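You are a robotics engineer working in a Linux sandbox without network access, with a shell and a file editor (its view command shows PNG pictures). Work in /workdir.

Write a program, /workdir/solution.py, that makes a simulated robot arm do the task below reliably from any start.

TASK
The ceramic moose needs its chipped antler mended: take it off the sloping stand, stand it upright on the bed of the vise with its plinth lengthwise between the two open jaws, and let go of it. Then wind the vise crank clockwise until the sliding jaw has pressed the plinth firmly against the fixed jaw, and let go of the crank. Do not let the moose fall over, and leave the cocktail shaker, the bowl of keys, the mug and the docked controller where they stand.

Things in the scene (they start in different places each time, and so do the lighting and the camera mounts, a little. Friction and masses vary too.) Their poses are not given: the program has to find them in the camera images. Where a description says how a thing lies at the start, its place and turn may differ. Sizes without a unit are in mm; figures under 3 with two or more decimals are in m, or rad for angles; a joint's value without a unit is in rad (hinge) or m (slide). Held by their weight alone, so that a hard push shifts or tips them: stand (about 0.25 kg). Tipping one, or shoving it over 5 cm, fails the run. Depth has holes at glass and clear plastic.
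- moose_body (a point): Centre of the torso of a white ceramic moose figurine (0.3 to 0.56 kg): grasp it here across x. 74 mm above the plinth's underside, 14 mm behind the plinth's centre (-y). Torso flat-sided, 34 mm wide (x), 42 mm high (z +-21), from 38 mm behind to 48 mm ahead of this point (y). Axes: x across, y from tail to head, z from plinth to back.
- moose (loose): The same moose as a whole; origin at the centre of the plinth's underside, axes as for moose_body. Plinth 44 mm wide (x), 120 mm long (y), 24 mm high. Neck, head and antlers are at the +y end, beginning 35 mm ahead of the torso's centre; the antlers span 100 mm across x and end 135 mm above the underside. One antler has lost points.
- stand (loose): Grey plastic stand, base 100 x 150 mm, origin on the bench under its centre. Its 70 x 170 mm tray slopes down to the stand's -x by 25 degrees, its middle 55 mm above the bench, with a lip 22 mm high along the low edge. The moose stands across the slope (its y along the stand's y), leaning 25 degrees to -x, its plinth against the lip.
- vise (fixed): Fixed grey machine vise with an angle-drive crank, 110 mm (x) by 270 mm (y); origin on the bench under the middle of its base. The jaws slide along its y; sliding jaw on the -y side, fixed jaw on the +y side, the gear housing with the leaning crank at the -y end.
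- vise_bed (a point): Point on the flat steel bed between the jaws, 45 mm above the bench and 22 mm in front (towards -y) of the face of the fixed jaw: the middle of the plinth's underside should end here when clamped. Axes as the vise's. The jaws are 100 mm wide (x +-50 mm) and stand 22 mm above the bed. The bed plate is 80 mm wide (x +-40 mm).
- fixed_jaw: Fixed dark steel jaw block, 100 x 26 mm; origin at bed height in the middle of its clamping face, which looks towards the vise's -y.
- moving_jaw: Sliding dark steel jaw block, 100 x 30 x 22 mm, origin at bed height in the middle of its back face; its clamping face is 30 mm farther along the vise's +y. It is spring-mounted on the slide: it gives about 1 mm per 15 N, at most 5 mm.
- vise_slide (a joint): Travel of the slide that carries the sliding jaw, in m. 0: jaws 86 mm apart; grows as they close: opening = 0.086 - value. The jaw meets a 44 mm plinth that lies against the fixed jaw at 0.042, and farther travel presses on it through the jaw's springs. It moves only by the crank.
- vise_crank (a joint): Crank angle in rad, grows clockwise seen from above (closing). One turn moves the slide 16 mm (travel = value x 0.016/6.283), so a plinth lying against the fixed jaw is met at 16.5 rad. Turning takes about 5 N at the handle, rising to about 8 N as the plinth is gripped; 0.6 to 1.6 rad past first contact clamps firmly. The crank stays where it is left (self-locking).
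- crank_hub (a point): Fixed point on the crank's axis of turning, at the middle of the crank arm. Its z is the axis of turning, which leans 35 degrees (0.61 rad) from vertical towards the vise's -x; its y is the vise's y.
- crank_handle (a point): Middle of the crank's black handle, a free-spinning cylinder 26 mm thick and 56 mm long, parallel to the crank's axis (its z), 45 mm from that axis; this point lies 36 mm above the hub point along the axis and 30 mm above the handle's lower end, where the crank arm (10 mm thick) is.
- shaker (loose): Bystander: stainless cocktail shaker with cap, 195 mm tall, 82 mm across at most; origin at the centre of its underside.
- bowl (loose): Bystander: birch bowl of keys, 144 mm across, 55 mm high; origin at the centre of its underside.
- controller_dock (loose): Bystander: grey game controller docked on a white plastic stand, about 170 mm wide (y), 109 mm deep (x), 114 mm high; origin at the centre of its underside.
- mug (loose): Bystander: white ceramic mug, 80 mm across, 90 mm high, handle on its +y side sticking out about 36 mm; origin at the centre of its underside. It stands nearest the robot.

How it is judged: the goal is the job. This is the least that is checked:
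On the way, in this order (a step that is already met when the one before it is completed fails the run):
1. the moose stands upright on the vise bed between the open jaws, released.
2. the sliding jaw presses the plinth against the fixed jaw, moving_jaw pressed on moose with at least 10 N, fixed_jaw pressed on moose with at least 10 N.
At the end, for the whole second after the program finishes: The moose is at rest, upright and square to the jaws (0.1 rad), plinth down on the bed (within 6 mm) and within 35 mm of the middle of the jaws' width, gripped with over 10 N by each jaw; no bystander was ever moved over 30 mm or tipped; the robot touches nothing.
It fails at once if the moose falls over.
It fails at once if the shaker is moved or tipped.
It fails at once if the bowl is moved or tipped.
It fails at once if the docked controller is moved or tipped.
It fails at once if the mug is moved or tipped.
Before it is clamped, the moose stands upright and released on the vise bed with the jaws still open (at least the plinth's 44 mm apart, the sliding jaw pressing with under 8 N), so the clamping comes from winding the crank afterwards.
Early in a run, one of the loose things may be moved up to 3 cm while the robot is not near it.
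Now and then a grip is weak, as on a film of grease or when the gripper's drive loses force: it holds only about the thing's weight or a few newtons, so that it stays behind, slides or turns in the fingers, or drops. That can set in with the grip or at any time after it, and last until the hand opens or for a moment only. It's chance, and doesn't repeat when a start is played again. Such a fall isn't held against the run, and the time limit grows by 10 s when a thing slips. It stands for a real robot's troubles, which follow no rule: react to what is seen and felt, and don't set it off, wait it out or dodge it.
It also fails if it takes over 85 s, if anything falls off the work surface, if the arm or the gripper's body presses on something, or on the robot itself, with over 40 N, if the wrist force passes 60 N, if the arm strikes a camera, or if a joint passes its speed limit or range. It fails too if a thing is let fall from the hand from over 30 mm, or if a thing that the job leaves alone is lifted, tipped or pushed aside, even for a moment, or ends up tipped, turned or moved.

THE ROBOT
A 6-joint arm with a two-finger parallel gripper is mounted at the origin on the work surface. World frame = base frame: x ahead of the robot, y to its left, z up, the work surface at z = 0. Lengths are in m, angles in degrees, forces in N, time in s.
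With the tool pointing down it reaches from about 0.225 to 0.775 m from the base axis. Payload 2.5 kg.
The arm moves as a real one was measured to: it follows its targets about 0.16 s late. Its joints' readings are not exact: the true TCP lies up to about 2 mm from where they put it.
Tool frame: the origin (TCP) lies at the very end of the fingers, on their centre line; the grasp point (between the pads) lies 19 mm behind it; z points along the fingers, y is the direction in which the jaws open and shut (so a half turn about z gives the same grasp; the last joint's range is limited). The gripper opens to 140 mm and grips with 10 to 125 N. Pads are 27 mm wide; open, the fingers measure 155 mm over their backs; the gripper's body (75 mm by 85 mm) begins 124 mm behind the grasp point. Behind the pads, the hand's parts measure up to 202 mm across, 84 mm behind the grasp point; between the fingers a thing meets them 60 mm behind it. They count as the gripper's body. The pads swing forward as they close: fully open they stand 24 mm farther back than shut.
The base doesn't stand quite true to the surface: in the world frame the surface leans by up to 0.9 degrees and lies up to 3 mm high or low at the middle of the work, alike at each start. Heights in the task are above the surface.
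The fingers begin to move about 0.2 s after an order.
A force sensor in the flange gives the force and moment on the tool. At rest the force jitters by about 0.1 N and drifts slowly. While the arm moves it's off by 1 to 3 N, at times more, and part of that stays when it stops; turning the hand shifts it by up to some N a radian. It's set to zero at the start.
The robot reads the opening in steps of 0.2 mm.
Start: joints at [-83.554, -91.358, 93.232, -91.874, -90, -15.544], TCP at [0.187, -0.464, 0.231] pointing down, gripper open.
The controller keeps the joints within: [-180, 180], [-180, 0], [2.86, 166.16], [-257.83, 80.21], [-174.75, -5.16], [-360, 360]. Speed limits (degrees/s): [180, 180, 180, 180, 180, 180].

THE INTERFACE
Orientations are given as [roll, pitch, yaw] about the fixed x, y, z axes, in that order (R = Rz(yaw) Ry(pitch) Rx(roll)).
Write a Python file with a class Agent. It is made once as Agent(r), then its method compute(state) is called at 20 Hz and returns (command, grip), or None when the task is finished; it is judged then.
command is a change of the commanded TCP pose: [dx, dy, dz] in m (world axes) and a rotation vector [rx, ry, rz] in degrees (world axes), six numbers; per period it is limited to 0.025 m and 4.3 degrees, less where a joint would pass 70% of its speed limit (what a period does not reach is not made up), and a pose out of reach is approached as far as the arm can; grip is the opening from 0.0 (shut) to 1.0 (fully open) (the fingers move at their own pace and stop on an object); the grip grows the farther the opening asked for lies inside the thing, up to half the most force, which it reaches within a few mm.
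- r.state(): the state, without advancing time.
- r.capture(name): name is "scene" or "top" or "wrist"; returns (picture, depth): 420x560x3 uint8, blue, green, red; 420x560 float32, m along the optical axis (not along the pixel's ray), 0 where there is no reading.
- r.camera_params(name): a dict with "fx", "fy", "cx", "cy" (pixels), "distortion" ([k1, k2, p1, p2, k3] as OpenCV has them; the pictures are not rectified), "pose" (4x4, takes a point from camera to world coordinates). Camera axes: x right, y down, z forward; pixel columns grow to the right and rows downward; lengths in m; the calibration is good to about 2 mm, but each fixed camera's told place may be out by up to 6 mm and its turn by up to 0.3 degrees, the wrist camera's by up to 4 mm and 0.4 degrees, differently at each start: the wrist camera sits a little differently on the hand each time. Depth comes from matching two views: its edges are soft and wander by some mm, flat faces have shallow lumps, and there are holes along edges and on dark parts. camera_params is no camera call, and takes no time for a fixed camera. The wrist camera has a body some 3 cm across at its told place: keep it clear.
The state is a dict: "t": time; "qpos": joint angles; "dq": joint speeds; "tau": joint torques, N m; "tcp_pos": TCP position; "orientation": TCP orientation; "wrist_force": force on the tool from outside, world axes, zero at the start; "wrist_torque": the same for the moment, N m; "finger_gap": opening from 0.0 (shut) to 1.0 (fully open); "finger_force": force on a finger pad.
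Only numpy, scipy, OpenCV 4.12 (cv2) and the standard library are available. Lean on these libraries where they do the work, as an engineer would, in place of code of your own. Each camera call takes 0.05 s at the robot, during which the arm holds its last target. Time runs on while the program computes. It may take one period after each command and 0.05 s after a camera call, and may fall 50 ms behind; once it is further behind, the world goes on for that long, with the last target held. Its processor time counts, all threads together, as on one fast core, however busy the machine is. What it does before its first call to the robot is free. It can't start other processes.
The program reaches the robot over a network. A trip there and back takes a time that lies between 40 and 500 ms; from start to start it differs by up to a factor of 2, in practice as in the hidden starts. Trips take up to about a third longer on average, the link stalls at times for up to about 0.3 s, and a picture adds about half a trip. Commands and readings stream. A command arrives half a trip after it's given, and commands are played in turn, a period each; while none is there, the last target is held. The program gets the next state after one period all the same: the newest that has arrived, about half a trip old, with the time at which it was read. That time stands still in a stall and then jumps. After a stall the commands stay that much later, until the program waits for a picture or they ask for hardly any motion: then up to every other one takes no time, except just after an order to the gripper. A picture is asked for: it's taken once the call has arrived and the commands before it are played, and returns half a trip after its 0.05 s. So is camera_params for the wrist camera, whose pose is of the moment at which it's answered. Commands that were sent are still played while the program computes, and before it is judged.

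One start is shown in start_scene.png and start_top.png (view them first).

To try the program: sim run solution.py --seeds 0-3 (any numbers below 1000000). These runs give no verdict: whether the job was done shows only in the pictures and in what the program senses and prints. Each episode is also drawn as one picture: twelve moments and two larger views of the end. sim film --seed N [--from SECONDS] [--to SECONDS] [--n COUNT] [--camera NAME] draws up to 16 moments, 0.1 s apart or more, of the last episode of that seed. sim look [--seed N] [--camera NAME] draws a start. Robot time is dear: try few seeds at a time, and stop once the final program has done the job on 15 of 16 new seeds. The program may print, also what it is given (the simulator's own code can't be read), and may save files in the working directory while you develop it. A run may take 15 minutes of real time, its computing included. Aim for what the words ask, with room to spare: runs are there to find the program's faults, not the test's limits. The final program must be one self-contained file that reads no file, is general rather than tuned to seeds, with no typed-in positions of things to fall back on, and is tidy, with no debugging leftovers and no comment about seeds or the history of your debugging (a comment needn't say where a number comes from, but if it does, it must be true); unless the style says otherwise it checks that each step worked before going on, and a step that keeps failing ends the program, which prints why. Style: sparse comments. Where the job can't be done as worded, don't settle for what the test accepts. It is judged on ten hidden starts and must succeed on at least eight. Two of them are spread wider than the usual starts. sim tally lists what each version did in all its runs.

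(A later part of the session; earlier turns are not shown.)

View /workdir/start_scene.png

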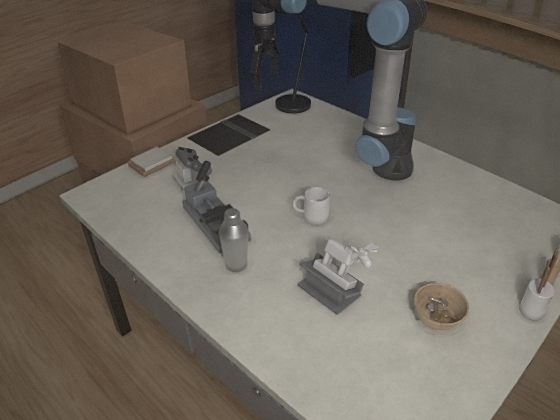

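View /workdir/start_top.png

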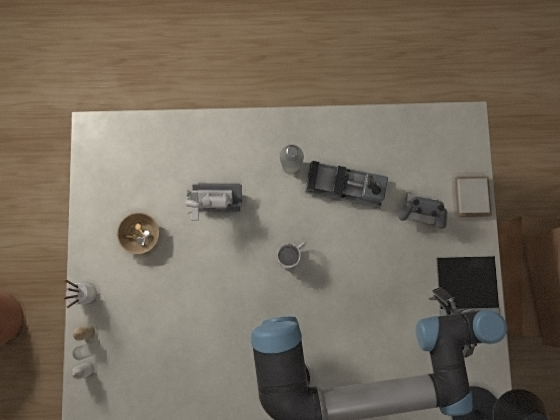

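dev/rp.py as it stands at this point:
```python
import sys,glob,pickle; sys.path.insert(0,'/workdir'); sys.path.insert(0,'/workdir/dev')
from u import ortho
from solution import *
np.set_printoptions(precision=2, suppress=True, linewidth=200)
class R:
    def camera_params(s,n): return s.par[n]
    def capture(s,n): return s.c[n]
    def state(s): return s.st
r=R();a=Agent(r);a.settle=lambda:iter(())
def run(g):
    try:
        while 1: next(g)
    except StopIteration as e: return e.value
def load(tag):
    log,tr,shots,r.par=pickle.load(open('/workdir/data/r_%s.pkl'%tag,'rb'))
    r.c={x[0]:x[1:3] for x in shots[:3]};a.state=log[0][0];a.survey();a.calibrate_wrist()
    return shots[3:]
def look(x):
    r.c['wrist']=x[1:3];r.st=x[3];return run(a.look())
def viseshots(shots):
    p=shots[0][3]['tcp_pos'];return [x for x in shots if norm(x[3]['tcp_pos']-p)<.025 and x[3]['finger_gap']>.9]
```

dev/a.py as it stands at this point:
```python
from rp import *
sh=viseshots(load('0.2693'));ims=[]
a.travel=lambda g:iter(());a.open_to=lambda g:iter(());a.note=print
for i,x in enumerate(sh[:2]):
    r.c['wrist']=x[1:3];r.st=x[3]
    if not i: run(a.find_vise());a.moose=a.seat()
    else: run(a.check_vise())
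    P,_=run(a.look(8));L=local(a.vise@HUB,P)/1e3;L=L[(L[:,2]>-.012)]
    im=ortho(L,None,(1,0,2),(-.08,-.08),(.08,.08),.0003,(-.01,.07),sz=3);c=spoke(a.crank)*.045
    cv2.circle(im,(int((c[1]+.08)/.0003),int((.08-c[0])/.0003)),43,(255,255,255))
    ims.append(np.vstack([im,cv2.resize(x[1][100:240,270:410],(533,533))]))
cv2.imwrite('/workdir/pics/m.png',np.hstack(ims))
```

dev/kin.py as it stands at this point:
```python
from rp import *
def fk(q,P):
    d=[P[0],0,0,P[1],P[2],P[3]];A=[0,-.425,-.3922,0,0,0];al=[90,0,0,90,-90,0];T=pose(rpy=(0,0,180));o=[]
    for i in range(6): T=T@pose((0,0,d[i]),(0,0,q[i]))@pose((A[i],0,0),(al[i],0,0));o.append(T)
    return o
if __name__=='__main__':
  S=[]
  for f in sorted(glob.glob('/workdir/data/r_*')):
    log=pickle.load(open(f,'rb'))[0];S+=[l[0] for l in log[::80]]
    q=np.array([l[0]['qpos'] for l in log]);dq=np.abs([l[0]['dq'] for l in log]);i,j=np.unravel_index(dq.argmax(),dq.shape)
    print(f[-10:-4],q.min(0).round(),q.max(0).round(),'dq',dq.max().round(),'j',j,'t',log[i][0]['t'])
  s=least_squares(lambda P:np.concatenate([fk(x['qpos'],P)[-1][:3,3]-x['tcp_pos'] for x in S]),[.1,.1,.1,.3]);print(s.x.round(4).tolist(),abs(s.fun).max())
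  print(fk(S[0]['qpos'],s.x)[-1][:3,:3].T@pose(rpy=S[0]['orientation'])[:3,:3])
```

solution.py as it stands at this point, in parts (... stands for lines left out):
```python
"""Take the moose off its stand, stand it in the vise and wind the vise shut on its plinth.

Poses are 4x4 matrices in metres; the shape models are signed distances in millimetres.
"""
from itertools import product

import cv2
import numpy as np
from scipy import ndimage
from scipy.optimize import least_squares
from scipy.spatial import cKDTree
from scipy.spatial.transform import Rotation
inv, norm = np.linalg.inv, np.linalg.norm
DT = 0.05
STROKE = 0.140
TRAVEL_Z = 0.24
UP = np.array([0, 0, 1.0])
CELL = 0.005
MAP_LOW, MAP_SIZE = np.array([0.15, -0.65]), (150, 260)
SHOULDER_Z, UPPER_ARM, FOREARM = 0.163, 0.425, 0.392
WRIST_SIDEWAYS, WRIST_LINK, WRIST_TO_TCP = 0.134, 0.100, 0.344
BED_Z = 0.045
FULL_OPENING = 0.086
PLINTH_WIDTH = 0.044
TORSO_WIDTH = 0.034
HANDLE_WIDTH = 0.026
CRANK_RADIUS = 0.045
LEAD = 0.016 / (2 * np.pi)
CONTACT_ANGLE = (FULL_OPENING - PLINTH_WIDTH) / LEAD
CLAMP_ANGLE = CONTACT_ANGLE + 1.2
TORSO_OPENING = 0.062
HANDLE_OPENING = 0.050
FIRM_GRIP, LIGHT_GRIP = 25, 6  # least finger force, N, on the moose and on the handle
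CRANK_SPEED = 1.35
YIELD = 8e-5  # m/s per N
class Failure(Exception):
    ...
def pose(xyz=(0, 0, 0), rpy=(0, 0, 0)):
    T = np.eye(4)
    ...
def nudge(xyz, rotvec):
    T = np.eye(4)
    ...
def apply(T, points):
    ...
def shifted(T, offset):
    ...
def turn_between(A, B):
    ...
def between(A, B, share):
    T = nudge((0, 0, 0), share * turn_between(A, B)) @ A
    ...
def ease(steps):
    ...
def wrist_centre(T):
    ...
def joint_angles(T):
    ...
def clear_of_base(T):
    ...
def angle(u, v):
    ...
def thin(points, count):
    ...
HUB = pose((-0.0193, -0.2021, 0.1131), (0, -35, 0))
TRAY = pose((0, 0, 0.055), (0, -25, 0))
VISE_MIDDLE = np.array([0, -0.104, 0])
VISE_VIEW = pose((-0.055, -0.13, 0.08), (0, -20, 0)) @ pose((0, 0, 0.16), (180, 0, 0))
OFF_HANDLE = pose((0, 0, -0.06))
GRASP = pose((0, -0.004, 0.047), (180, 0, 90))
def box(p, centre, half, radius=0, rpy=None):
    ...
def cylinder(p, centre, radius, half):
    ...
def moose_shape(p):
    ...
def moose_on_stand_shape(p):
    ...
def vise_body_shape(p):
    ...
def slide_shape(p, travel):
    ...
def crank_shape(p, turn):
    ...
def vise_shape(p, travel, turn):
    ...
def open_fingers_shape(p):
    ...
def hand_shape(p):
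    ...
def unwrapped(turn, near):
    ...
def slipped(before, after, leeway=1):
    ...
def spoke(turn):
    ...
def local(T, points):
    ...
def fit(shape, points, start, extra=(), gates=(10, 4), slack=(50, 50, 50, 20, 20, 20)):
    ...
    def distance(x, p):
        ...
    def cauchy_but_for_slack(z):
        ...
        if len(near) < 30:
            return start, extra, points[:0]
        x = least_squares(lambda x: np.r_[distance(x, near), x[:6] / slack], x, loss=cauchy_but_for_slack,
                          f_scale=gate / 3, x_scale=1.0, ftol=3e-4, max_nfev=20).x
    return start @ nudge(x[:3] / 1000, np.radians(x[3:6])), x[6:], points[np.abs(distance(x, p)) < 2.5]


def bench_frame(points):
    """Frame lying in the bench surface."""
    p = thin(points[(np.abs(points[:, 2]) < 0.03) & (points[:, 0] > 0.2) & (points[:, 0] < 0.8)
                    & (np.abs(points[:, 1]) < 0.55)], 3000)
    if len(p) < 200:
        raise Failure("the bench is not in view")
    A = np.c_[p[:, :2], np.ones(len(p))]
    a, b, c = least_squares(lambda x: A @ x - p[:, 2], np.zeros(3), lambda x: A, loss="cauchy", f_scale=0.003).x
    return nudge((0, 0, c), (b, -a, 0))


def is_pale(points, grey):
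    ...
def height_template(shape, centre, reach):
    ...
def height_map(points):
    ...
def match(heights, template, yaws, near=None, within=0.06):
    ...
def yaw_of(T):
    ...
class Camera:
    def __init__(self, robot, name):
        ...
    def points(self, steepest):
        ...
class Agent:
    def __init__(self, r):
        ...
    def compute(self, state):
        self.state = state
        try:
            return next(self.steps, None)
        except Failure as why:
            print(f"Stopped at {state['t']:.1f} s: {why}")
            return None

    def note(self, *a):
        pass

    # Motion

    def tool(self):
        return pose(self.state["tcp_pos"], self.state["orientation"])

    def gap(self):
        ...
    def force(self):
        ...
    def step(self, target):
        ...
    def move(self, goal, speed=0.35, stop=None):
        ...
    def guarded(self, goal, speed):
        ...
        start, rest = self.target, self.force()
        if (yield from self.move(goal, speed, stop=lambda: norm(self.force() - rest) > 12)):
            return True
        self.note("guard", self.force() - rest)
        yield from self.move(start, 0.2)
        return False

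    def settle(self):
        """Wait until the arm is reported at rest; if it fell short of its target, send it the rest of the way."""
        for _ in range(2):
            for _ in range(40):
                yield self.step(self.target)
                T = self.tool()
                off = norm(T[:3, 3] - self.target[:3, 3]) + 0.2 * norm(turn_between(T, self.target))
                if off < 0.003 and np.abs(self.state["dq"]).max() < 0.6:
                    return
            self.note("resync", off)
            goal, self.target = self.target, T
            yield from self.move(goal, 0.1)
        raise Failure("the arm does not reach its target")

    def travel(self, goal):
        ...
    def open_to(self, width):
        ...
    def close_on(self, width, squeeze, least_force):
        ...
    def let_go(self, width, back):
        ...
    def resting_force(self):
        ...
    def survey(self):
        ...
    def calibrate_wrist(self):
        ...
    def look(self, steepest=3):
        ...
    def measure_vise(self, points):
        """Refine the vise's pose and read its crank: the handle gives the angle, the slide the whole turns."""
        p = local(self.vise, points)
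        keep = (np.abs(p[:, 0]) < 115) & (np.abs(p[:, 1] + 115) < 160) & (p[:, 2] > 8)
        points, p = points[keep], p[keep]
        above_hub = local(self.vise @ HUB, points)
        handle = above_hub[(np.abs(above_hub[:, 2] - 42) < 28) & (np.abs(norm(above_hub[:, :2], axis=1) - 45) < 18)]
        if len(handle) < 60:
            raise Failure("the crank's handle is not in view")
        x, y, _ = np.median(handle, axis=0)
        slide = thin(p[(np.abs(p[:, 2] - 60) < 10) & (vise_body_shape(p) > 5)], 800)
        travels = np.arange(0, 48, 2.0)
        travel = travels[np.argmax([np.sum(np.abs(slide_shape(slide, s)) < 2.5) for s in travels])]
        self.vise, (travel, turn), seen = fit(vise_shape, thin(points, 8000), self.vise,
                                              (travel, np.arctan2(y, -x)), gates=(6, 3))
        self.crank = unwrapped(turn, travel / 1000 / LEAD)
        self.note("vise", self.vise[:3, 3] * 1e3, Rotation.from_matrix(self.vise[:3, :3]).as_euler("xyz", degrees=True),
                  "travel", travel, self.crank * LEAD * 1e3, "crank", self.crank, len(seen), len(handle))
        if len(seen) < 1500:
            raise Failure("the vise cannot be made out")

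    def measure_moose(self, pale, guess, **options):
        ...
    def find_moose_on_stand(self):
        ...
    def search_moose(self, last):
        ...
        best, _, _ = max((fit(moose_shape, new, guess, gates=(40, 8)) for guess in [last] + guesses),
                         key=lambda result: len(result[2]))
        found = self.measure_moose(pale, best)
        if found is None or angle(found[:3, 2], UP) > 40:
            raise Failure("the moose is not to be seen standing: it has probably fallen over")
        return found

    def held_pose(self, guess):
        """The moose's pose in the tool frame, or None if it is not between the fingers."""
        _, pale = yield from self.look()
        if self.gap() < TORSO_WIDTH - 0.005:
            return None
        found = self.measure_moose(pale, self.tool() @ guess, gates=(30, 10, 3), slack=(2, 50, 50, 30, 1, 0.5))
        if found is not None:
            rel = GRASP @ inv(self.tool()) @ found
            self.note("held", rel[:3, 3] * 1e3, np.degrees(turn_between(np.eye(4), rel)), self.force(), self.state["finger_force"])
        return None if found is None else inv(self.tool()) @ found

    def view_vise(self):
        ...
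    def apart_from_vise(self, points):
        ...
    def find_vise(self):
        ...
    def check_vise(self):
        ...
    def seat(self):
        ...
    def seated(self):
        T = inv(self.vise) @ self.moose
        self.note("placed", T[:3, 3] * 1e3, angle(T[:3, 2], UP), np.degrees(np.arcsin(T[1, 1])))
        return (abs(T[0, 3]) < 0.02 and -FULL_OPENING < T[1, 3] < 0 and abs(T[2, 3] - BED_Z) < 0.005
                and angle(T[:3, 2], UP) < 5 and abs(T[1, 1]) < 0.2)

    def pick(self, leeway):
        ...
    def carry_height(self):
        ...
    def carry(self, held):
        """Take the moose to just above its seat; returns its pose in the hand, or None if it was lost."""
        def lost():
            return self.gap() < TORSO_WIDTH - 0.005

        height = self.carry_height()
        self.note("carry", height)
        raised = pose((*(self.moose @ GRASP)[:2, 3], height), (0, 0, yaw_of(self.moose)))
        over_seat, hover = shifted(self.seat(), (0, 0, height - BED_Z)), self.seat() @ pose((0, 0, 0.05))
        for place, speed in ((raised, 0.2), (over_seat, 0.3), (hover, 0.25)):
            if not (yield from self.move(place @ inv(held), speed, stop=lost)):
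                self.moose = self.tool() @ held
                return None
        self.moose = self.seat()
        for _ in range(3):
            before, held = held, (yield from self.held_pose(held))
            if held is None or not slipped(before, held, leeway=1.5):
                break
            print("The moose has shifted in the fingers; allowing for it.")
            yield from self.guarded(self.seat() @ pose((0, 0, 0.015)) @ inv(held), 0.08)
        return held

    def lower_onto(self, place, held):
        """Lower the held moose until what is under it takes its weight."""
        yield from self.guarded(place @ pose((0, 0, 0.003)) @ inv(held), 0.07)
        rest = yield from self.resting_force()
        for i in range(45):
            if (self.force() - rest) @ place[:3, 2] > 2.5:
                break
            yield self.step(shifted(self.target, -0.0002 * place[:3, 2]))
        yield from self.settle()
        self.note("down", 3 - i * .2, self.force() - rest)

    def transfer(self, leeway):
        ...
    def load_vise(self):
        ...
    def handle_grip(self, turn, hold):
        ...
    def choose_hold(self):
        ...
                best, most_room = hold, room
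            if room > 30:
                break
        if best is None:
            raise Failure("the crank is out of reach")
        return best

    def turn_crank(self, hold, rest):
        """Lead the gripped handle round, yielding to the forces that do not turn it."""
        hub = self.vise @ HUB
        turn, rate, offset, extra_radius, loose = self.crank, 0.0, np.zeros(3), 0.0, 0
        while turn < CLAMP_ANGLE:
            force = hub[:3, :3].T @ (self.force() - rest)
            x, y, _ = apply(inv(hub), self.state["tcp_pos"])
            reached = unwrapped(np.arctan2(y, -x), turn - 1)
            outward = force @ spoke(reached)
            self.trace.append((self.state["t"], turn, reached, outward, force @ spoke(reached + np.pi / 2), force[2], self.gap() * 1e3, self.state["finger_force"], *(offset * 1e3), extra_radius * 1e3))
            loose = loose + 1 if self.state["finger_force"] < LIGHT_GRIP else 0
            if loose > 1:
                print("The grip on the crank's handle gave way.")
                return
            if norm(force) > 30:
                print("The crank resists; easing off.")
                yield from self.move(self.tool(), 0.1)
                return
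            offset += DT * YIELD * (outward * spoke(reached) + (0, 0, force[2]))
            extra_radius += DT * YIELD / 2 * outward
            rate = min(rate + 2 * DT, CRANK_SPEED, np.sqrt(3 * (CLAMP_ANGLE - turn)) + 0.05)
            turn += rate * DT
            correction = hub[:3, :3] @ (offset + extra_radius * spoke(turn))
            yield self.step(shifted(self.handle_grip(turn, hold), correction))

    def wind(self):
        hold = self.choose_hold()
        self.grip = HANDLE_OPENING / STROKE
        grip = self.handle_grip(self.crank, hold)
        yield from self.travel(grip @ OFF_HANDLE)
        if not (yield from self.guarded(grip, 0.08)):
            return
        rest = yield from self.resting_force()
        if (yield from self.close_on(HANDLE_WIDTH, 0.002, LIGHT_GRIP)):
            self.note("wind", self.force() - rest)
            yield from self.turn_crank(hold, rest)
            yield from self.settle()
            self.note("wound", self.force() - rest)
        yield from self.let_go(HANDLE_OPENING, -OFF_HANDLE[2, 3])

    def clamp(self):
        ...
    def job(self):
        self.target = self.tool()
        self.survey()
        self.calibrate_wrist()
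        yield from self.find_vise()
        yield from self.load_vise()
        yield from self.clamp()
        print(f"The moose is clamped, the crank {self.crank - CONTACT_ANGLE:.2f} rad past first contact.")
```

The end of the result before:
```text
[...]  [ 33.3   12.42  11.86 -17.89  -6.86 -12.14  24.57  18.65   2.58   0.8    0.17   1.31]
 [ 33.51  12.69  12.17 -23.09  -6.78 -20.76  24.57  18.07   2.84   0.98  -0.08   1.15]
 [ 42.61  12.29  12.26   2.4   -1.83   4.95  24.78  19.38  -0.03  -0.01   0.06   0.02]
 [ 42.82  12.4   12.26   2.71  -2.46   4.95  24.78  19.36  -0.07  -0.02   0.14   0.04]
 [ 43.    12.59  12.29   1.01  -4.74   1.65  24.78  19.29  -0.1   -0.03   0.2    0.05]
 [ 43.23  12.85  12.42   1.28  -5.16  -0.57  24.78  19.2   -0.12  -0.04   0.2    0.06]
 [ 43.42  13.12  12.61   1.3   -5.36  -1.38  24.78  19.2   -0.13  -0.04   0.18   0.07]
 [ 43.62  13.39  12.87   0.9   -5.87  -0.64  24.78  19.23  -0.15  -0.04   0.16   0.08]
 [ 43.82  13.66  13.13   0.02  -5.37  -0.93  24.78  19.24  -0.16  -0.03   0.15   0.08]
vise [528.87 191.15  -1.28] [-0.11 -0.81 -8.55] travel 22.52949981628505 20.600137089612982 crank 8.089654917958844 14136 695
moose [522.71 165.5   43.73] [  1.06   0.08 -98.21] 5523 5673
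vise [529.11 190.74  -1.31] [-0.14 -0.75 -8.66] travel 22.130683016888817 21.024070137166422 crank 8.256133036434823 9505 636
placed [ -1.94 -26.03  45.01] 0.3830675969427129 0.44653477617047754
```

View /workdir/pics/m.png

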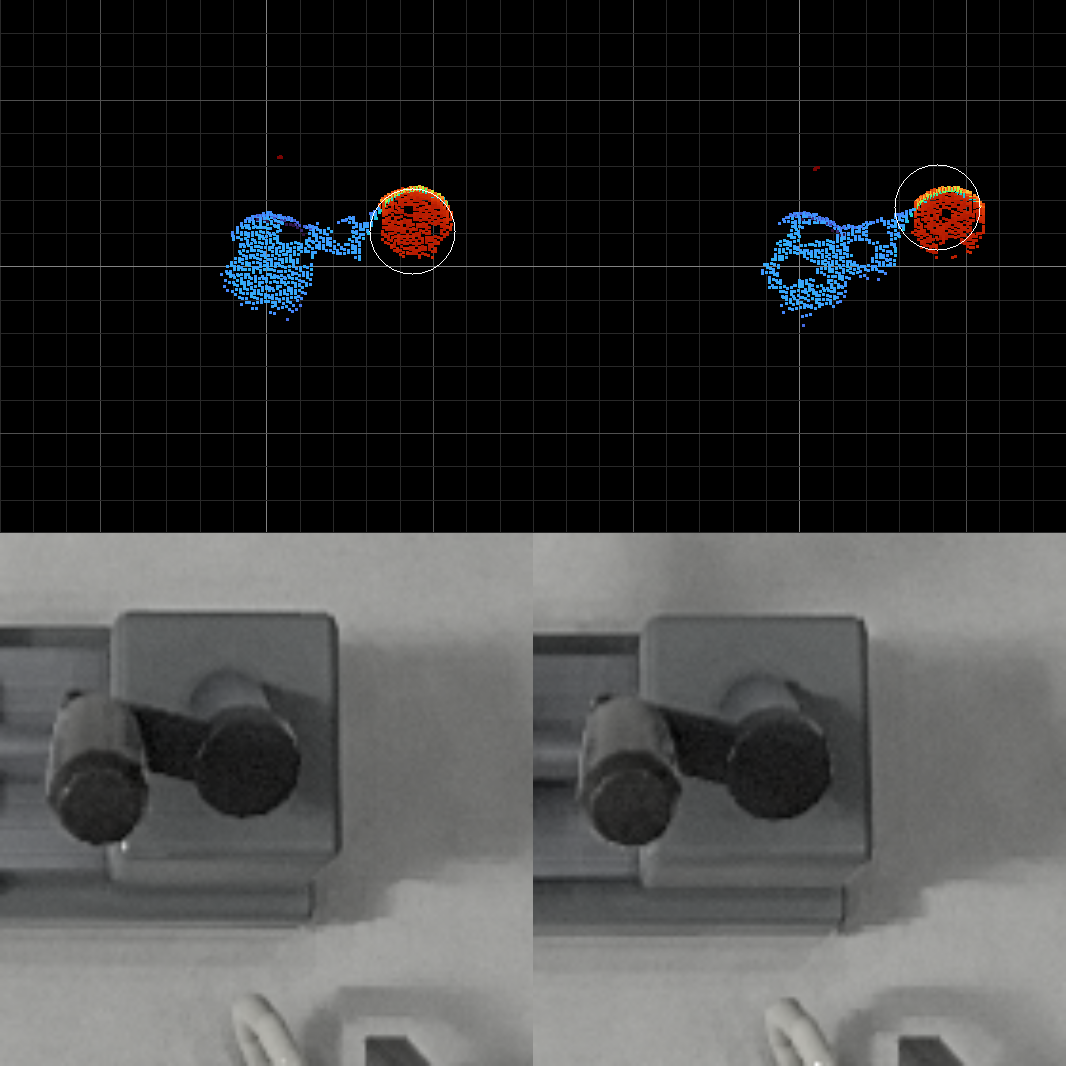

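```bash
cd /workdir; python3 - <<'E'
s=open('solution.py').read()
def rep(a,b):
    global s
    assert s.count(a)==1,a
    s=s.replace(a,b)
a=s.index("        above_hub = local("); b=s.index("        slide = thin(")
s=s[:a]+s[b:]
a=s.index("        self.vise, (travel, turn), seen = fit("); b=s.index('        self.note("vise"')
s=s[:a]+'''        shape = partial(vise_shape, turn=handle_angle(self.vise, points))
        self.vise, (travel,), seen = fit(shape, thin(points, 8000), self.vise, (travel,), gates=(6, 3))
        self.crank = unwrapped(handle_angle(self.vise, points), travel / 1000 / LEAD)
'''+s[b:]
rep(", len(seen), len(handle))",", len(seen))")
rep("from itertools","from functools import partial\nfrom itertools")
rep('''def bench_frame(''','''def handle_angle(vise, points):
    """The crank's angle, up to whole turns, from the points on its handle."""
    p = local(vise @ HUB, points)
    p = p[(np.abs(p[:, 2] - 42) < 28) & (np.abs(norm(p[:, :2], axis=1) - 45) < 18)]
    if len(p) < 60:
        raise Failure("the crank's handle is not in view")
    x, y, _ = np.median(p, axis=0)
    turns = np.arctan2(y, -x) + np.arange(-0.4, 0.4, 0.01)
    misfit = [np.log1p((cylinder(p, 45 * spoke(a) + (0, 0, 36), 13, 28) / 2) ** 2).sum() for a in turns]
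    return turns[np.argmin(misfit)]


def bench_frame(''')
rep("room > 30","room > 25")
open('solution.py','w').write(s)
E
cd dev; cat > a.py <<'E'
from rp import *
a.travel=lambda g:iter(());a.open_to=lambda g:iter(())
for f in sorted(glob.glob('/workdir/data/r_*')):
    sh=viseshots(load(f[-10:-4]));o=[]
    for i,x in enumerate(sh):
        r.c['wrist']=x[1:3];r.st=x[3]
        if not i: run(a.find_vise());a.moose=a.seat()
        else: assert run(a.check_vise())
        o.append(a.crank)
    print(f[-10:-4],np.round(o,3).tolist())
E
OMP_NUM_THREADS=1 python3 a.py
```

```text
0.2315 [4.18, 4.175, 17.653]
0.2322 [7.413, 7.406, 18.503]
0.2347 [7.399, 7.408, 17.636]
0.2399 [2.582, 2.58, 17.659]
0.2404 [8.858, 8.853, 17.65]
0.2425 [8.518, 8.513, 17.651]
0.2434 [6.289, 6.294, 17.653]
0.2441 [9.162, 9.153, 17.656]
0.2448 [1.963, 1.969, 17.668]
0.2484 [3.683, 3.689, 17.679]
0.2536 [8.325, 8.34, 17.648]
0.2575 [5.535, 5.52, 17.649]
0.2647 [0.69, 0.687, 17.643]
0.2693 [8.087, 8.083, 12.257, 17.646]
0.2699 [7.08, 7.072, 17.648]
0.2709 [9.206, 9.209, 17.65]
```

```bash
cd /workdir; cp solution.py dev/with_notes.py; python3 - <<'E'
import re
s=open('solution.py').read()
def rep(a,b):
    global s
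    assert s.count(a)==1,a
    s=s.replace(a,b)
rep("    def note(self, *a):\n        pass\n\n","")
rep('''        if found is not None:
            rel = GRASP @ inv(self.tool()) @ found
''','')
s=re.sub(r'(?m)^ +self\.note\("vise".*\n.*\n','',s)
s=re.sub(r'(?m)^ +self\.(note|trace\.append)\(.*\n','',s)
rep("for i in range(45)","for _ in range(45)")
rep("def settle(self):","def settle(self, within=0.003):");rep("off < 0.003 and","off < within and")
rep('''-0.0002 * place[:3, 2]))
        yield from self.settle()''','''-0.0002 * place[:3, 2]))
        yield from self.settle(within=0.01)''')
rep('''hold, rest)
            yield from self.settle()''','''hold, rest)
            yield from self.settle(within=0.01)''')
rep('''        def lost():
            return self.gap() < TORSO_WIDTH - 0.005

''','')
rep("stop=lost","stop=self.lost_moose");rep("if self.gap() < TORSO_WIDTH - 0.005:","if self.lost_moose():")
rep('''    def held_pose(''','''    def lost_moose(self):
        return self.gap() < self.grip * STROKE + 0.0008

    def held_pose(''')
rep('''        print(f"The moose is clamped, the crank {self.crank - CONTACT_ANGLE:.2f} rad past first contact.")
''','''        T = inv(self.vise) @ self.moose
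        if abs(T[1, 3] + PLINTH_WIDTH / 2) > 0.004 or abs(T[1, 1]) > 0.06:
            raise Failure("the crank is wound, but the plinth does not lie along the fixed jaw")
        print(f"The moose is clamped: crank {self.crank - CONTACT_ANGLE:.2f} rad past first contact, "
              f"plinth {abs(T[0, 3]) * 1000:.0f} mm off the jaws' middle, {angle(T[:3, 2], UP):.1f} degrees off upright.")
''')
open('solution.py','w').write(s)
E
cat solution.py; awk 'length>120{print FILENAME": "FNR}' solution.py
```

```text
"""Take the moose off its stand, stand it in the vise and wind the vise shut on its plinth.

Poses are 4x4 matrices in metres; the shape models are signed distances in millimetres.
"""
from functools import partial
from itertools import product

import cv2
import numpy as np
from scipy import ndimage
from scipy.optimize import least_squares
from scipy.spatial import cKDTree
from scipy.spatial.transform import Rotation

inv, norm = np.linalg.inv, np.linalg.norm

DT = 0.05
STROKE = 0.140
TRAVEL_Z = 0.24
UP = np.array([0, 0, 1.0])
CELL = 0.005
MAP_LOW, MAP_SIZE = np.array([0.15, -0.65]), (150, 260)

SHOULDER_Z, UPPER_ARM, FOREARM = 0.163, 0.425, 0.392
WRIST_SIDEWAYS, WRIST_LINK, WRIST_TO_TCP = 0.134, 0.100, 0.344

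BED_Z = 0.045
FULL_OPENING = 0.086
PLINTH_WIDTH = 0.044
TORSO_WIDTH = 0.034
HANDLE_WIDTH = 0.026
CRANK_RADIUS = 0.045
LEAD = 0.016 / (2 * np.pi)
CONTACT_ANGLE = (FULL_OPENING - PLINTH_WIDTH) / LEAD
CLAMP_ANGLE = CONTACT_ANGLE + 1.2
TORSO_OPENING = 0.062
HANDLE_OPENING = 0.050
FIRM_GRIP, LIGHT_GRIP = 25, 6  # least finger force, N, on the moose and on the handle
CRANK_SPEED = 1.35
YIELD = 8e-5  # m/s per N


class Failure(Exception):
    pass


def pose(xyz=(0, 0, 0), rpy=(0, 0, 0)):
    T = np.eye(4)
    T[:3, :3] = Rotation.from_euler("xyz", rpy, degrees=True).as_matrix()
    T[:3, 3] = xyz
    return T


def nudge(xyz, rotvec):
    T = np.eye(4)
    T[:3, :3] = Rotation.from_rotvec(rotvec).as_matrix()
    T[:3, 3] = xyz
    return T


def apply(T, points):
    return points @ T[:3, :3].T + T[:3, 3]


def shifted(T, offset):
    return pose(offset) @ T


def turn_between(A, B):
    return Rotation.from_matrix(B[:3, :3] @ A[:3, :3].T).as_rotvec()


def between(A, B, share):
    T = nudge((0, 0, 0), share * turn_between(A, B)) @ A
    T[:3, 3] = A[:3, 3] + share * (B[:3, 3] - A[:3, 3])
    return T


def ease(steps):
    return (1 - np.cos(np.linspace(0, np.pi, steps + 1))) / 2


def wrist_centre(T):
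    return T[:3, 3] - WRIST_TO_TCP * T[:3, 2]


def joint_angles(T):
    """The arm's joint angles in rad for a tool pose, elbow up."""
    x, y, z = T[:3, :3].T
    wrist = wrist_centre(T)
    base = np.arctan2(wrist[1], wrist[0]) - np.arcsin(min(1, WRIST_SIDEWAYS / norm(wrist[:2])))
    ahead, side = np.array([np.cos(base), np.sin(base), 0]), np.array([-np.sin(base), np.cos(base), 0])
    link = np.cross(z, side) / norm(np.cross(z, side))
    forearm_end = wrist - WRIST_LINK * link
    u, v = forearm_end @ ahead, forearm_end[2] - SHOULDER_Z
    elbow = np.arccos(np.clip((u * u + v * v - UPPER_ARM ** 2 - FOREARM ** 2) / (2 * UPPER_ARM * FOREARM), -1, 1))
    shoulder = -np.arctan2(v, u) - np.arctan2(FOREARM * np.sin(elbow), UPPER_ARM + FOREARM * np.cos(elbow))
    bend = -np.arctan2(link[2], link @ ahead) - np.pi / 2 - shoulder - elbow
    return np.array([base, shoulder, elbow, bend, -np.arccos(z @ side), -np.arctan2(y @ link, x @ link)])


def clear_of_base(T):
    return norm(wrist_centre(T)[:2]) > WRIST_SIDEWAYS + 0.025 and joint_angles(T)[2] < np.radians(160)


def angle(u, v):
    return np.degrees(np.arccos(np.clip(u @ v, -1, 1)))


def thin(points, count):
    return points[:: max(1, len(points) // count)]


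# The vise frame has its origin on the bench, under the middle of the fixed jaw's face.
HUB = pose((-0.0193, -0.2021, 0.1131), (0, -35, 0))
TRAY = pose((0, 0, 0.055), (0, -25, 0))
VISE_MIDDLE = np.array([0, -0.104, 0])
VISE_VIEW = pose((-0.055, -0.13, 0.08), (0, -20, 0)) @ pose((0, 0, 0.16), (180, 0, 0))
OFF_HANDLE = pose((0, 0, -0.06))
GRASP = pose((0, -0.004, 0.047), (180, 0, 90))


def box(p, centre, half, radius=0, rpy=None):
    q = p - centre
    if rpy:
        q = q @ pose(rpy=rpy)[:3, :3]
    x, y, z = (np.abs(q) - half + radius).T
    outside = np.sqrt(np.maximum(x, 0) ** 2 + np.maximum(y, 0) ** 2 + np.maximum(z, 0) ** 2)
    return outside + np.minimum(np.maximum(np.maximum(x, y), z), 0) - radius


def cylinder(p, centre, radius, half):
    x, y, z = (p - centre).T
    r, z = np.hypot(x, y) - radius, np.abs(z) - half
    return np.hypot(np.maximum(r, 0), np.maximum(z, 0)) + np.minimum(np.maximum(r, z), 0)


def moose_shape(p):
    p = np.c_[np.abs(p[:, 0]), p[:, 1:]]
    return np.min([
        box(p, (0, 0, 12), (22, 60, 12), 2),
        box(p, (0, -9, 74), (17, 43, 21), 11.7),
        box(p, (0, 21, 88.7), (15.3, 20.2, 15.3), 15.3),
        box(p, (0, 37.6, 95.1), (13, 24.2, 13), 13, (45, 0, 0)),
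        box(p, (0, 60.5, 96.9), (12.2, 28.6, 12.2), 12.2, (-27, 0, 0)),
        box(p, (28.7, 55.7, 117.7), (20.7, 14, 2), 1, (0, -19.3, 0)),
        box(p, (8.1, -36, 40), (8.4, 8.4, 25), 8.4),
        box(p, (8.1, 20, 40), (8.4, 8.4, 25), 8.4),
        box(p, (0, -51.4, 84.4), (5, 5, 8), 5)], axis=0)


def moose_on_stand_shape(p):
    on_tray = apply(inv(TRAY), p / 1000) * 1000
    return np.min([moose_shape(on_tray), box(p, (0, 0, 4), (50, 75, 4)),
                   box(on_tray, (5, 0, -3), (35, 85, 3)), box(on_tray, (-26, 0, 11), (4, 85, 11))], axis=0)


def vise_body_shape(p):
    on_hub = apply(inv(HUB), p / 1000) * 1000
    return np.min([
        box(p, (0, -104, 15), (55, 135, 15), 4),
        box(p, (0, -104, 22.5), (40, 120, 22.5), 4),
        box(p, (0, 13, 56), (50, 13, 11), 4),
        box(p, (0, -200.3, 55), (41.5, 35.4, 24.7), 4),
        cylinder(on_hub, (0, 0, -30), 13.4, 30),
        cylinder(on_hub, (0, 0, 0), 15.8, 7.7)], axis=0)


def slide_shape(p, travel):
    face = travel - 86
    return np.min([box(p, (0, face - 15, 56), (50, 15, 11), 4), box(p, (0, face - 38.6, 54), (25, 7, 9), 4),
                   box(p, (0, face - 75, 56), (7, 40, 7), 7)], axis=0)


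def crank_shape(p, turn):
    p = apply(inv(HUB @ pose(rpy=(0, 0, 180 - np.degrees(turn)))), p / 1000) * 1000
    return np.minimum(box(p, (22.5, 0, 0), (22.5, 9.4, 5)), cylinder(p, (45, 0, 36), 13, 28))


def vise_shape(p, travel, turn):
    return np.min([vise_body_shape(p), slide_shape(p, travel), crank_shape(p, turn)], axis=0)


def open_fingers_shape(p):
    p = np.c_[p[:, 0], np.abs(p[:, 1]), p[:, 2]]
    return np.min([box(p, (0, 73.3, -56), (13.4, 3.5, 32)),
                   box(p, (0, 56.5, -120), (11.6, 6, 30), 0, (-43, 0, 0)),
                   box(p, (0, 82.5, -125), (11.6, 5, 22), 0, (-25, 0, 0))], axis=0)


def hand_shape(p):
    """Hull of the nearly closed hand and its camera."""
    return np.min([box(p, (0, 0, -35), (14, 34, 35)), box(p, (0, 0, -160), (22, 68, 90)),
                   box(p, (0, 0, -220), (42, 45, 80)), box(p, (71, 21, -223), (20, 20, 20))], axis=0)


def unwrapped(turn, near):
    return turn + 2 * np.pi * np.round((near - turn) / (2 * np.pi))


def slipped(before, after, leeway=1):
    """Whether two poses of the moose in the hand differ by more than they can be measured to."""
    moved = apply(after, GRASP[:3, 3]) - apply(before, GRASP[:3, 3])
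    return max(norm(moved) / 0.002, norm(turn_between(before, after)) / np.radians(1.5)) > leeway


def spoke(turn):
    """Direction of the crank arm in the hub frame."""
    return np.array([-np.cos(turn), np.sin(turn), 0])


def local(T, points):
    return apply(inv(T), points) * 1000


def fit(shape, points, start, extra=(), gates=(10, 4), slack=(50, 50, 50, 20, 20, 20)):
    """Fit a shape's pose and extra parameters to the points; slack is the start's doubt in mm and degrees.

    Returns the pose, the extra parameters and the points that lie on the fitted shape.
    """
    p = local(start, points)
    x = np.r_[np.zeros(6), extra]

    def distance(x, p):
        return shape(apply(inv(nudge(x[:3], np.radians(x[3:6]))), p), *x[6:])

    def cauchy_but_for_slack(z):
        rho = np.array([np.log1p(z), 1 / (1 + z), -1 / (1 + z) ** 2])
        rho[:, -6:] = z[-6:], np.ones(6), np.zeros(6)
        return rho

    for gate in gates:
        near = thin(p[np.abs(distance(x, p)) < gate], 3600 // gate)
        if len(near) < 30:
            return start, extra, points[:0]
        x = least_squares(lambda x: np.r_[distance(x, near), x[:6] / slack], x, loss=cauchy_but_for_slack,
                          f_scale=gate / 3, x_scale=1.0, ftol=3e-4, max_nfev=20).x
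    return start @ nudge(x[:3] / 1000, np.radians(x[3:6])), x[6:], points[np.abs(distance(x, p)) < 2.5]


def handle_angle(vise, points):
    """The crank's angle, up to whole turns, from the points on its handle."""
    p = local(vise @ HUB, points)
    p = p[(np.abs(p[:, 2] - 42) < 28) & (np.abs(norm(p[:, :2], axis=1) - 45) < 18)]
    if len(p) < 60:
        raise Failure("the crank's handle is not in view")
    x, y, _ = np.median(p, axis=0)
    turns = np.arctan2(y, -x) + np.arange(-0.4, 0.4, 0.01)
    misfit = [np.log1p((cylinder(p, 45 * spoke(a) + (0, 0, 36), 13, 28) / 2) ** 2).sum() for a in turns]
    return turns[np.argmin(misfit)]


def bench_frame(points):
    """Frame lying in the bench surface."""
    p = thin(points[(np.abs(points[:, 2]) < 0.03) & (points[:, 0] > 0.2) & (points[:, 0] < 0.8)
                    & (np.abs(points[:, 1]) < 0.55)], 3000)
    if len(p) < 200:
        raise Failure("the bench is not in view")
    A = np.c_[p[:, :2], np.ones(len(p))]
    a, b, c = least_squares(lambda x: A @ x - p[:, 2], np.zeros(3), lambda x: A, loss="cauchy", f_scale=0.003).x
    return nudge((0, 0, c), (b, -a, 0))


def is_pale(points, grey):
    """Which points are nearly as bright as the bench, as the white moose is."""
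    return grey > 0.6 * np.median(grey[np.abs(points[:, 2]) < 0.02])


def height_template(shape, centre, reach):
    """Heights of a shape seen from above, on a square grid about the given centre."""
    axis = np.arange(-reach, reach + 1) * CELL * 1000
    levels = np.arange(0, 190, 3.0)
    grid = np.stack(np.meshgrid(axis + centre[0], axis + centre[1], levels, indexing="ij"), -1)
    solid = shape(grid.reshape(-1, 3)).reshape(grid.shape[:3]) < 1.5
    return ((solid * levels).max(axis=2) / 1000).astype(np.float32)


def height_map(points):
    cells = np.round((points[:, :2] - MAP_LOW) / CELL).astype(int)
    keep = np.all((cells >= 0) & (cells < MAP_SIZE), axis=1) & (points[:, 2] < 0.22)
    heights = np.full(MAP_SIZE, -1, np.float32)
    np.maximum.at(heights, tuple(cells[keep].T), np.maximum(points[keep, 2], 0).astype(np.float32))
    nearest = ndimage.distance_transform_edt(heights < 0, return_distances=False, return_indices=True)
    return heights[tuple(nearest)]


def match(heights, template, yaws, near=None, within=0.06):
    """Best placing of a height template: its relative misfit and its pose on the bench."""
    reach = len(template) // 2
    heights = np.pad(heights, reach)
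    low, high = np.zeros(2, int), np.array(MAP_SIZE)
    if near is not None:
        low = np.clip((near[:2] - within - MAP_LOW) / CELL, 0, high - 1).astype(int)
        high = np.clip((near[:2] + within - MAP_LOW) / CELL, low + 1, high).astype(int)
    heights = heights[low[0]:high[0] + 2 * reach, low[1]:high[1] + 2 * reach]
    best = (np.inf, None)
    for yaw in yaws:
        turned = cv2.warpAffine(template, cv2.getRotationMatrix2D((reach, reach), float(yaw), 1), template.shape)
        mask = cv2.dilate((turned > 0.004).astype(np.float32), np.ones((5, 5), np.uint8))
        misfit = cv2.matchTemplate(heights, turned, cv2.TM_SQDIFF, mask=mask) / np.sum(turned ** 2)
        cell = np.unravel_index(np.argmin(misfit), misfit.shape)
        if misfit[cell] < best[0]:
            best = (misfit[cell], pose((*(MAP_LOW + (low + cell) * CELL), 0), (0, 0, yaw)))
    return best


def yaw_of(T):
    return np.degrees(np.arctan2(-T[0, 1], T[1, 1]))


class Camera:
    def __init__(self, robot, name):
        self.robot, self.name = robot, name
        told = robot.camera_params(name)
        self.mount = np.array(told["pose"])
        K = np.array([[told["fx"], 0, told["cx"]], [0, told["fy"], told["cy"]], [0, 0, 1]])
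        pixels = np.mgrid[:420, :560][::-1].reshape(2, -1).T.astype(np.float32)
        rays = cv2.undistortPoints(pixels[:, None], K, np.array(told["distortion"])).reshape(420, 560, 2)
        self.rays = np.dstack([rays, np.ones((420, 560), np.float32)])
        self.focal = told["fx"]

    def points(self, steepest):
        """Points in the frame the camera is mounted in and their brightness, without smeared edges."""
        picture, depth = self.robot.capture(self.name)
        slope = np.hypot(*np.gradient(depth)) * self.focal
        good = (cv2.erode(depth, np.ones((3, 3), np.uint8)) > 0) & (slope < steepest * depth)
        grey = cv2.cvtColor(picture, cv2.COLOR_BGR2GRAY)
        return apply(self.mount, self.rays[good] * depth[good, None]), grey[good]


class Agent:
    def __init__(self, r):
        self.vise_template = height_template(
            lambda p: np.minimum(vise_body_shape(p), slide_shape(p, 10)), VISE_MIDDLE * 1000, 32)
        self.stand_template = height_template(moose_on_stand_shape, (0, 0), 28)
        self.robot = r
        self.grip = 1.0
        self.steps = self.job()

    def compute(self, state):
        self.state = state
        try:
            return next(self.steps, None)
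        except Failure as why:
            print(f"Stopped at {state['t']:.1f} s: {why}")
            return None

    # Motion

    def tool(self):
        return pose(self.state["tcp_pos"], self.state["orientation"])

    def gap(self):
        return self.state["finger_gap"] * STROKE

    def force(self):
        return np.array(self.state["wrist_force"])

    def step(self, target):
        command = np.r_[target[:3, 3] - self.target[:3, 3], np.degrees(turn_between(self.target, target))]
        self.target = target
        return command, self.grip

    def move(self, goal, speed=0.35, stop=None):
        """Straight move with a smooth start and end; False if stop() cut it short."""
        start = self.target
        length, turn = norm((goal - start)[:3, 3]), np.degrees(norm(turn_between(start, goal)))
        joints = np.unwrap([joint_angles(between(start, goal, s)) for s in ease(10)], axis=0)
        joint_seconds = 10 * np.degrees(np.abs(np.diff(joints, axis=0)).max()) / 105
        seconds = max(np.pi / 2 * max(length / speed, turn / 78), joint_seconds, np.sqrt(5 * length), 0.2)
        for s in ease(int(seconds / DT) + 1)[1:]:
            if stop and stop():
                return False
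            yield self.step(between(start, goal, s))
        return True

    def guarded(self, goal, speed):
        """Move that backs off and gives False if the hand meets something."""
        start, rest = self.target, self.force()
        if (yield from self.move(goal, speed, stop=lambda: norm(self.force() - rest) > 12)):
            return True
        yield from self.move(start, 0.2)
        return False

    def settle(self, within=0.003):
        """Wait until the arm is reported at rest; if it fell short of its target, send it the rest of the way."""
        for _ in range(2):
            for _ in range(40):
                yield self.step(self.target)
                T = self.tool()
                off = norm(T[:3, 3] - self.target[:3, 3]) + 0.2 * norm(turn_between(T, self.target))
< truncated lines 392-457 >
...      self.wrist = Camera(self.robot, "wrist")
        self.wrist.mount = inv(self.tool()) @ self.wrist.mount
        points, _ = self.wrist.points(steepest=3)
        points = thin(points[(points[:, 2] > -0.14) & (points[:, 2] < -0.02)], 3000)
        seen, _, on_fingers = fit(open_fingers_shape, points, np.eye(4), gates=(8, 3),
                                  slack=(5, 5, 5, 0.005, 0.005, 0.005))
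        if len(on_fingers) < 0.5 * len(points):
            raise Failure("the wrist camera does not see the fingers where they should be")
        self.wrist.mount = inv(seen) @ self.wrist.mount

    def look(self, steepest=3):
        """World points from the wrist camera: all but the hand's, and those pale enough to be the moose."""
        yield from self.settle()
        points, grey = self.wrist.points(steepest)
        self.state = self.robot.state()
        x, y, z = points.T
        hand = (z < -0.1) | ((z < 0.002) & (np.abs(x) < 0.024) & (np.abs(y) > self.gap() / 2 - 0.002))
        points, grey = apply(self.tool(), points[~hand]), grey[~hand]
        return points, points[is_pale(points, grey) & (points[:, 2] > 0.012)]

    def measure_vise(self, points):
        """Refine the vise's pose and read its crank: the handle gives the angle, the slide the whole turns."""
        p = local(self.vise, points)
        keep = (np.abs(p[:, 0]) < 115) & (np.abs(p[:, 1] + 115) < 160) & (p[:, 2] > 8)
        points, p = points[keep], p[keep]
        slide = thin(p[(np.abs(p[:, 2] - 60) < 10) & (vise_body_shape(p) > 5)], 800)
        travels = np.arange(0, 48, 2.0)
        travel = travels[np.argmax([np.sum(np.abs(slide_shape(slide, s)) < 2.5) for s in travels])]
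        shape = partial(vise_shape, turn=handle_angle(self.vise, points))
        self.vise, (travel,), seen = fit(shape, thin(points, 8000), self.vise, (travel,), gates=(6, 3))
        self.crank = unwrapped(handle_angle(self.vise, points), travel / 1000 / LEAD)
        if len(seen) < 1500:
            raise Failure("the vise cannot be made out")

    def measure_moose(self, pale, guess, **options):
        """The moose's pose near a guess, or None if it is not there."""
        near = thin(pale[moose_shape(local(guess, pale)) < 35], 4000)
        found, _, seen = fit(moose_shape, near, guess, **options)
        return found if len(seen) > max(500, 0.6 * len(near)) else None

    def find_moose_on_stand(self):
        yield from self.travel(self.moose @ GRASP @ pose((0, 0, -0.15)))
        points, pale = yield from self.look()
        bench = bench_frame(points)
        _, stand = match(height_map(apply(inv(bench), points[::2])), self.stand_template,
                         yaw_of(self.moose) + np.arange(-20, 21, 4), self.moose[:3, 3])
        found = self.measure_moose(pale, bench @ stand @ TRAY, slack=(50, 50, 50, 0.05, 0.05, 20))
        return (yield from self.search_moose(self.moose)) if found is None else found

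    def search_moose(self, last):
        """Look for the moose about its last known pose, however it may have come to stand."""
        yield from self.travel(pose((*last[:2, 3], 0.26), (180, 0, yaw_of(last) + 90)) @ pose((-0.03, 0, 0)))
        yield from self.open_to(STROKE)
        _, pale = yield from self.look()
        new = thin(pale[(norm(pale[:, :2] - last[:2, 3], axis=1) < 0.25) & (pale[:, 2] > 0.03)], 4000)
        new = new[cKDTree(self.obstacles).query(new, distance_upper_bound=0.015)[0] > 0.015]
        if len(new) < 100:
            raise Failure("the moose cannot be found")
        few = thin(new, 400)
        densest = few[np.argmax(cKDTree(few).query_ball_point(few, 0.07, return_length=True))]
        new = thin(new[norm(new - densest, axis=1) < 0.11], 300)
        guesses = [pose(new.mean(axis=0), (0, 0, yaw)) @ pose((0, -0.022, -0.09)) for yaw in range(0, 360, 30)]
        best, _, _ = max((fit(moose_shape, new, guess, gates=(40, 8)) for guess in [last] + guesses),
                         key=lambda result: len(result[2]))
        found = self.measure_moose(pale, best)
        if found is None or angle(found[:3, 2], UP) > 40:
            raise Failure("the moose is not to be seen standing: it has probably fallen over")
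        return found

    def lost_moose(self):
        return self.gap() < self.grip * STROKE + 0.0008

    def held_pose(self, guess):
        """The moose's pose in the tool frame, or None if it is not between the fingers."""
        _, pale = yield from self.look()
        if self.lost_moose():
            return None
        found = self.measure_moose(pale, self.tool() @ guess, gates=(30, 10, 3), slack=(2, 50, 50, 30, 1, 0.5))
        return None if found is None else inv(self.tool()) @ found

    def view_vise(self):
        yield from self.travel(self.vise @ VISE_VIEW)
        yield from self.open_to(STROKE)
        return (yield from self.look(steepest=8))

    def apart_from_vise(self, points):
        return points[vise_shape(local(self.vise, points), self.crank * LEAD * 1000, self.crank) > 22]

    def find_vise(self):
        points, _ = yield from self.view_vise()
        bench = bench_frame(points)
        _, found = match(height_map(apply(inv(bench), points[::2])), self.vise_template,
                         yaw_of(self.vise) + np.arange(-9, 10, 3), apply(self.vise, VISE_MIDDLE), 0.03)
        self.vise, _, _ = fit(vise_body_shape, thin(points[points[:, 2] > 0.02], 8000),
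                              bench @ found @ pose(-VISE_MIDDLE), gates=(8,))
        self.measure_vise(points)
        self.bystanders = self.apart_from_vise(self.obstacles)

    def check_vise(self):
        """Read the crank anew; True if the moose stands square on the bed."""
        points, pale = yield from self.view_vise()
        found = self.measure_moose(pale, self.moose, gates=(20, 8, 3))
        if found is None:
            return False
        self.moose = found
        points = points[(points[:, 2] > 0.008) & (points[:, 2] < 0.22)]
        self.measure_vise(points[moose_shape(local(found, points)) > 5])
        self.around_vise = self.apart_from_vise(points[points[:, 2] > 0.05][::3])
        return self.seated()

    # Moving the moose

    def seat(self):
        """Where the moose is to stand: on the bed, a little short of the fixed jaw, its head away from the arm."""
        spare = FULL_OPENING - self.crank * LEAD - PLINTH_WIDTH
        return self.vise @ pose((0, -PLINTH_WIDTH / 2 - min(0.006, spare / 2), BED_Z), (0, 0, -90))

    def seated(self):
        T = inv(self.vise) @ self.moose
        return (abs(T[0, 3]) < 0.02 and -FULL_OPENING < T[1, 3] < 0 and abs(T[2, 3] - BED_Z) < 0.005
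                and angle(T[:3, 2], UP) < 5 and abs(T[1, 1]) < 0.2)

    def pick(self, leeway):
        """Grasp the moose and lift it a little; returns its pose in the hand, or None with the hand free again."""
        self.grip = TORSO_OPENING / STROKE
        yield from self.move(self.moose @ GRASP @ pose((0, 0, -0.075)))
        _, pale = yield from self.look()
        start = self.measure_moose(pale, self.moose, gates=(20, 8, 3), slack=(50, 50, 50, 0.2, 0.2, 20))
        if start is None:
            return None
        self.moose = start
        yield from self.move(start @ GRASP @ pose((0, 0, -0.06)))
        if not (yield from self.guarded(start @ GRASP, 0.1)):
            return None
        yield from self.settle()
        if (yield from self.close_on(TORSO_WIDTH, 0.008, FIRM_GRIP)):
            yield from self.move(start @ pose((0.002, 0, 0.016)) @ GRASP, 0.06)
            held = yield from self.held_pose(inv(GRASP))
            if held is not None and self.state["finger_force"] > FIRM_GRIP and not slipped(inv(GRASP), held, leeway):
                return held
            if held is not None:
                yield from self.lower_onto(start, held)
        print("The grip on the moose is not sound; taking it anew.")
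        yield from self.let_go(TORSO_OPENING, 0.1)
        return None

    def carry_height(self):
        a, b = self.moose[:2, 3], self.seat()[:2, 3]
        points = np.vstack([self.obstacles, apply(self.vise @ HUB, CRANK_RADIUS * spoke(self.crank) + (0, 0, 0.07))])
        along = np.clip((points[:, :2] - a) @ (b - a) / (norm(b - a) ** 2 + 1e-9), 0, 1)
        beside = norm(points[:, :2] - a - along[:, None] * (b - a), axis=1)
        return points[beside < 0.11, 2].max(initial=0.08) + 0.035

    def carry(self, held):
        """Take the moose to just above its seat; returns its pose in the hand, or None if it was lost."""
        height = self.carry_height()
        raised = pose((*(self.moose @ GRASP)[:2, 3], height), (0, 0, yaw_of(self.moose)))
        over_seat, hover = shifted(self.seat(), (0, 0, height - BED_Z)), self.seat() @ pose((0, 0, 0.05))
        for place, speed in ((raised, 0.2), (over_seat, 0.3), (hover, 0.25)):
            if not (yield from self.move(place @ inv(held), speed, stop=self.lost_moose)):
                self.moose = self.tool() @ held
                return None
        self.moose = self.seat()
        for _ in range(3):
            before, held = held, (yield from self.held_pose(held))
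            if held is None or not slipped(before, held, leeway=1.5):
                break
            print("The moose has shifted in the fingers; allowing for it.")
            yield from self.guarded(self.seat() @ pose((0, 0, 0.015)) @ inv(held), 0.08)
        return held

    def lower_onto(self, place, held):
        """Lower the held moose until what is under it takes its weight."""
        yield from self.guarded(place @ pose((0, 0, 0.003)) @ inv(held), 0.07)
        rest = yield from self.resting_force()
        for _ in range(45):
            if (self.force() - rest) @ place[:3, 2] > 2.5:
                break
            yield self.step(shifted(self.target, -0.0002 * place[:3, 2]))
        yield from self.settle(within=0.01)

    def transfer(self, leeway):
        """One try at standing the moose in the vise; True if it is seen to stand there, released."""
        held = yield from self.pick(leeway)
        if held is None:
            return False
        held = yield from self.carry(held)
        if held is None:
            print("The moose has dropped from the fingers; looking for it.")
            yield from self.let_go(TORSO_OPENING, 0.08)
            return False
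        yield from self.lower_onto(self.seat(), held)
        yield from self.let_go(TORSO_OPENING, 0.135)
        return (yield from self.check_vise())

    def load_vise(self):
        self.moose = yield from self.find_moose_on_stand()
        for attempt in range(4):
            if (yield from self.transfer(leeway=1 + attempt)):
                return
            self.moose = yield from self.search_moose(self.moose)
            if self.seated() and (yield from self.check_vise()):
                return
        raise Failure("the moose could not be stood in the vise")

    # Winding the crank

    def handle_grip(self, turn, hold):
        return self.vise @ HUB @ pose(CRANK_RADIUS * spoke(turn) + (0, 0, 0.022)) @ hold

    def choose_hold(self):
        """The hand's bearing on the handle that keeps the arm off its base and the hand off the bystanders."""
        points = np.vstack([self.bystanders, self.around_vise])
        points = thin(points[norm(points - (self.vise @ HUB)[:3, 3], axis=1) < 0.3], 2000)
        best, most_room = None, -np.inf
        for pitch, roll in product((0, -20, 20), (0, 45, -45, 90, -90)):
            hold = pose(rpy=(180, 0, roll)) @ pose(rpy=(0, pitch, 0))
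            circuit = [self.handle_grip(turn, hold) for turn in np.arange(12) * np.pi / 6]
            if not all(clear_of_base(T @ OFF_HANDLE) for T in circuit):
                continue
            gaps = np.min([hand_shape(local(T, points)) for T in circuit], axis=0)
            room = np.sort(np.r_[gaps, np.full(4, np.inf)])[3]  # a few stray points do not count
            if room > most_room + 3:
                best, most_room = hold, room
            if room > 25:
                break
        if best is None:
            raise Failure("the crank is out of reach")
        return best

    def turn_crank(self, hold, rest):
        """Lead the gripped handle round, yielding to the forces that do not turn it."""
        hub = self.vise @ HUB
        turn, rate, offset, extra_radius, loose = self.crank, 0.0, np.zeros(3), 0.0, 0
        while turn < CLAMP_ANGLE:
            force = hub[:3, :3].T @ (self.force() - rest)
            x, y, _ = apply(inv(hub), self.state["tcp_pos"])
            reached = unwrapped(np.arctan2(y, -x), turn - 1)
            outward = force @ spoke(reached)
            loose = loose + 1 if self.state["finger_force"] < LIGHT_GRIP else 0
            if loose > 1:
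                print("The grip on the crank's handle gave way.")
                return
            if norm(force) > 30:
                print("The crank resists; easing off.")
                yield from self.move(self.tool(), 0.1)
                return
            offset += DT * YIELD * (outward * spoke(reached) + (0, 0, force[2]))
            extra_radius += DT * YIELD / 2 * outward
            rate = min(rate + 2 * DT, CRANK_SPEED, np.sqrt(3 * (CLAMP_ANGLE - turn)) + 0.05)
            turn += rate * DT
            correction = hub[:3, :3] @ (offset + extra_radius * spoke(turn))
            yield self.step(shifted(self.handle_grip(turn, hold), correction))

    def wind(self):
        hold = self.choose_hold()
        self.grip = HANDLE_OPENING / STROKE
        grip = self.handle_grip(self.crank, hold)
        yield from self.travel(grip @ OFF_HANDLE)
        if not (yield from self.guarded(grip, 0.08)):
            return
        rest = yield from self.resting_force()
        if (yield from self.close_on(HANDLE_WIDTH, 0.002, LIGHT_GRIP)):
            yield from self.turn_crank(hold, rest)
            yield from self.settle(within=0.01)
        yield from self.let_go(HANDLE_OPENING, -OFF_HANDLE[2, 3])

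    def clamp(self):
        for _ in range(4):
            yield from self.wind()
            if not (yield from self.check_vise()):
                raise Failure("the moose no longer stands square on the bed")
            if self.crank > CONTACT_ANGLE + 0.7:
                return
        raise Failure("the vise could not be wound tight")

    def job(self):
        self.target = self.tool()
        self.survey()
        self.calibrate_wrist()
        yield from self.find_vise()
        yield from self.load_vise()
        yield from self.clamp()
        T = inv(self.vise) @ self.moose
        if abs(T[1, 3] + PLINTH_WIDTH / 2) > 0.004 or abs(T[1, 1]) > 0.06:
            raise Failure("the crank is wound, but the plinth does not lie along the fixed jaw")
        print(f"The moose is clamped: crank {self.crank - CONTACT_ANGLE:.2f} rad past first contact, "
              f"plinth {abs(T[0, 3]) * 1000:.0f} mm off the jaws' middle, {angle(T[:3, 2], UP):.1f} degrees off upright.")
solution.py: 744
```

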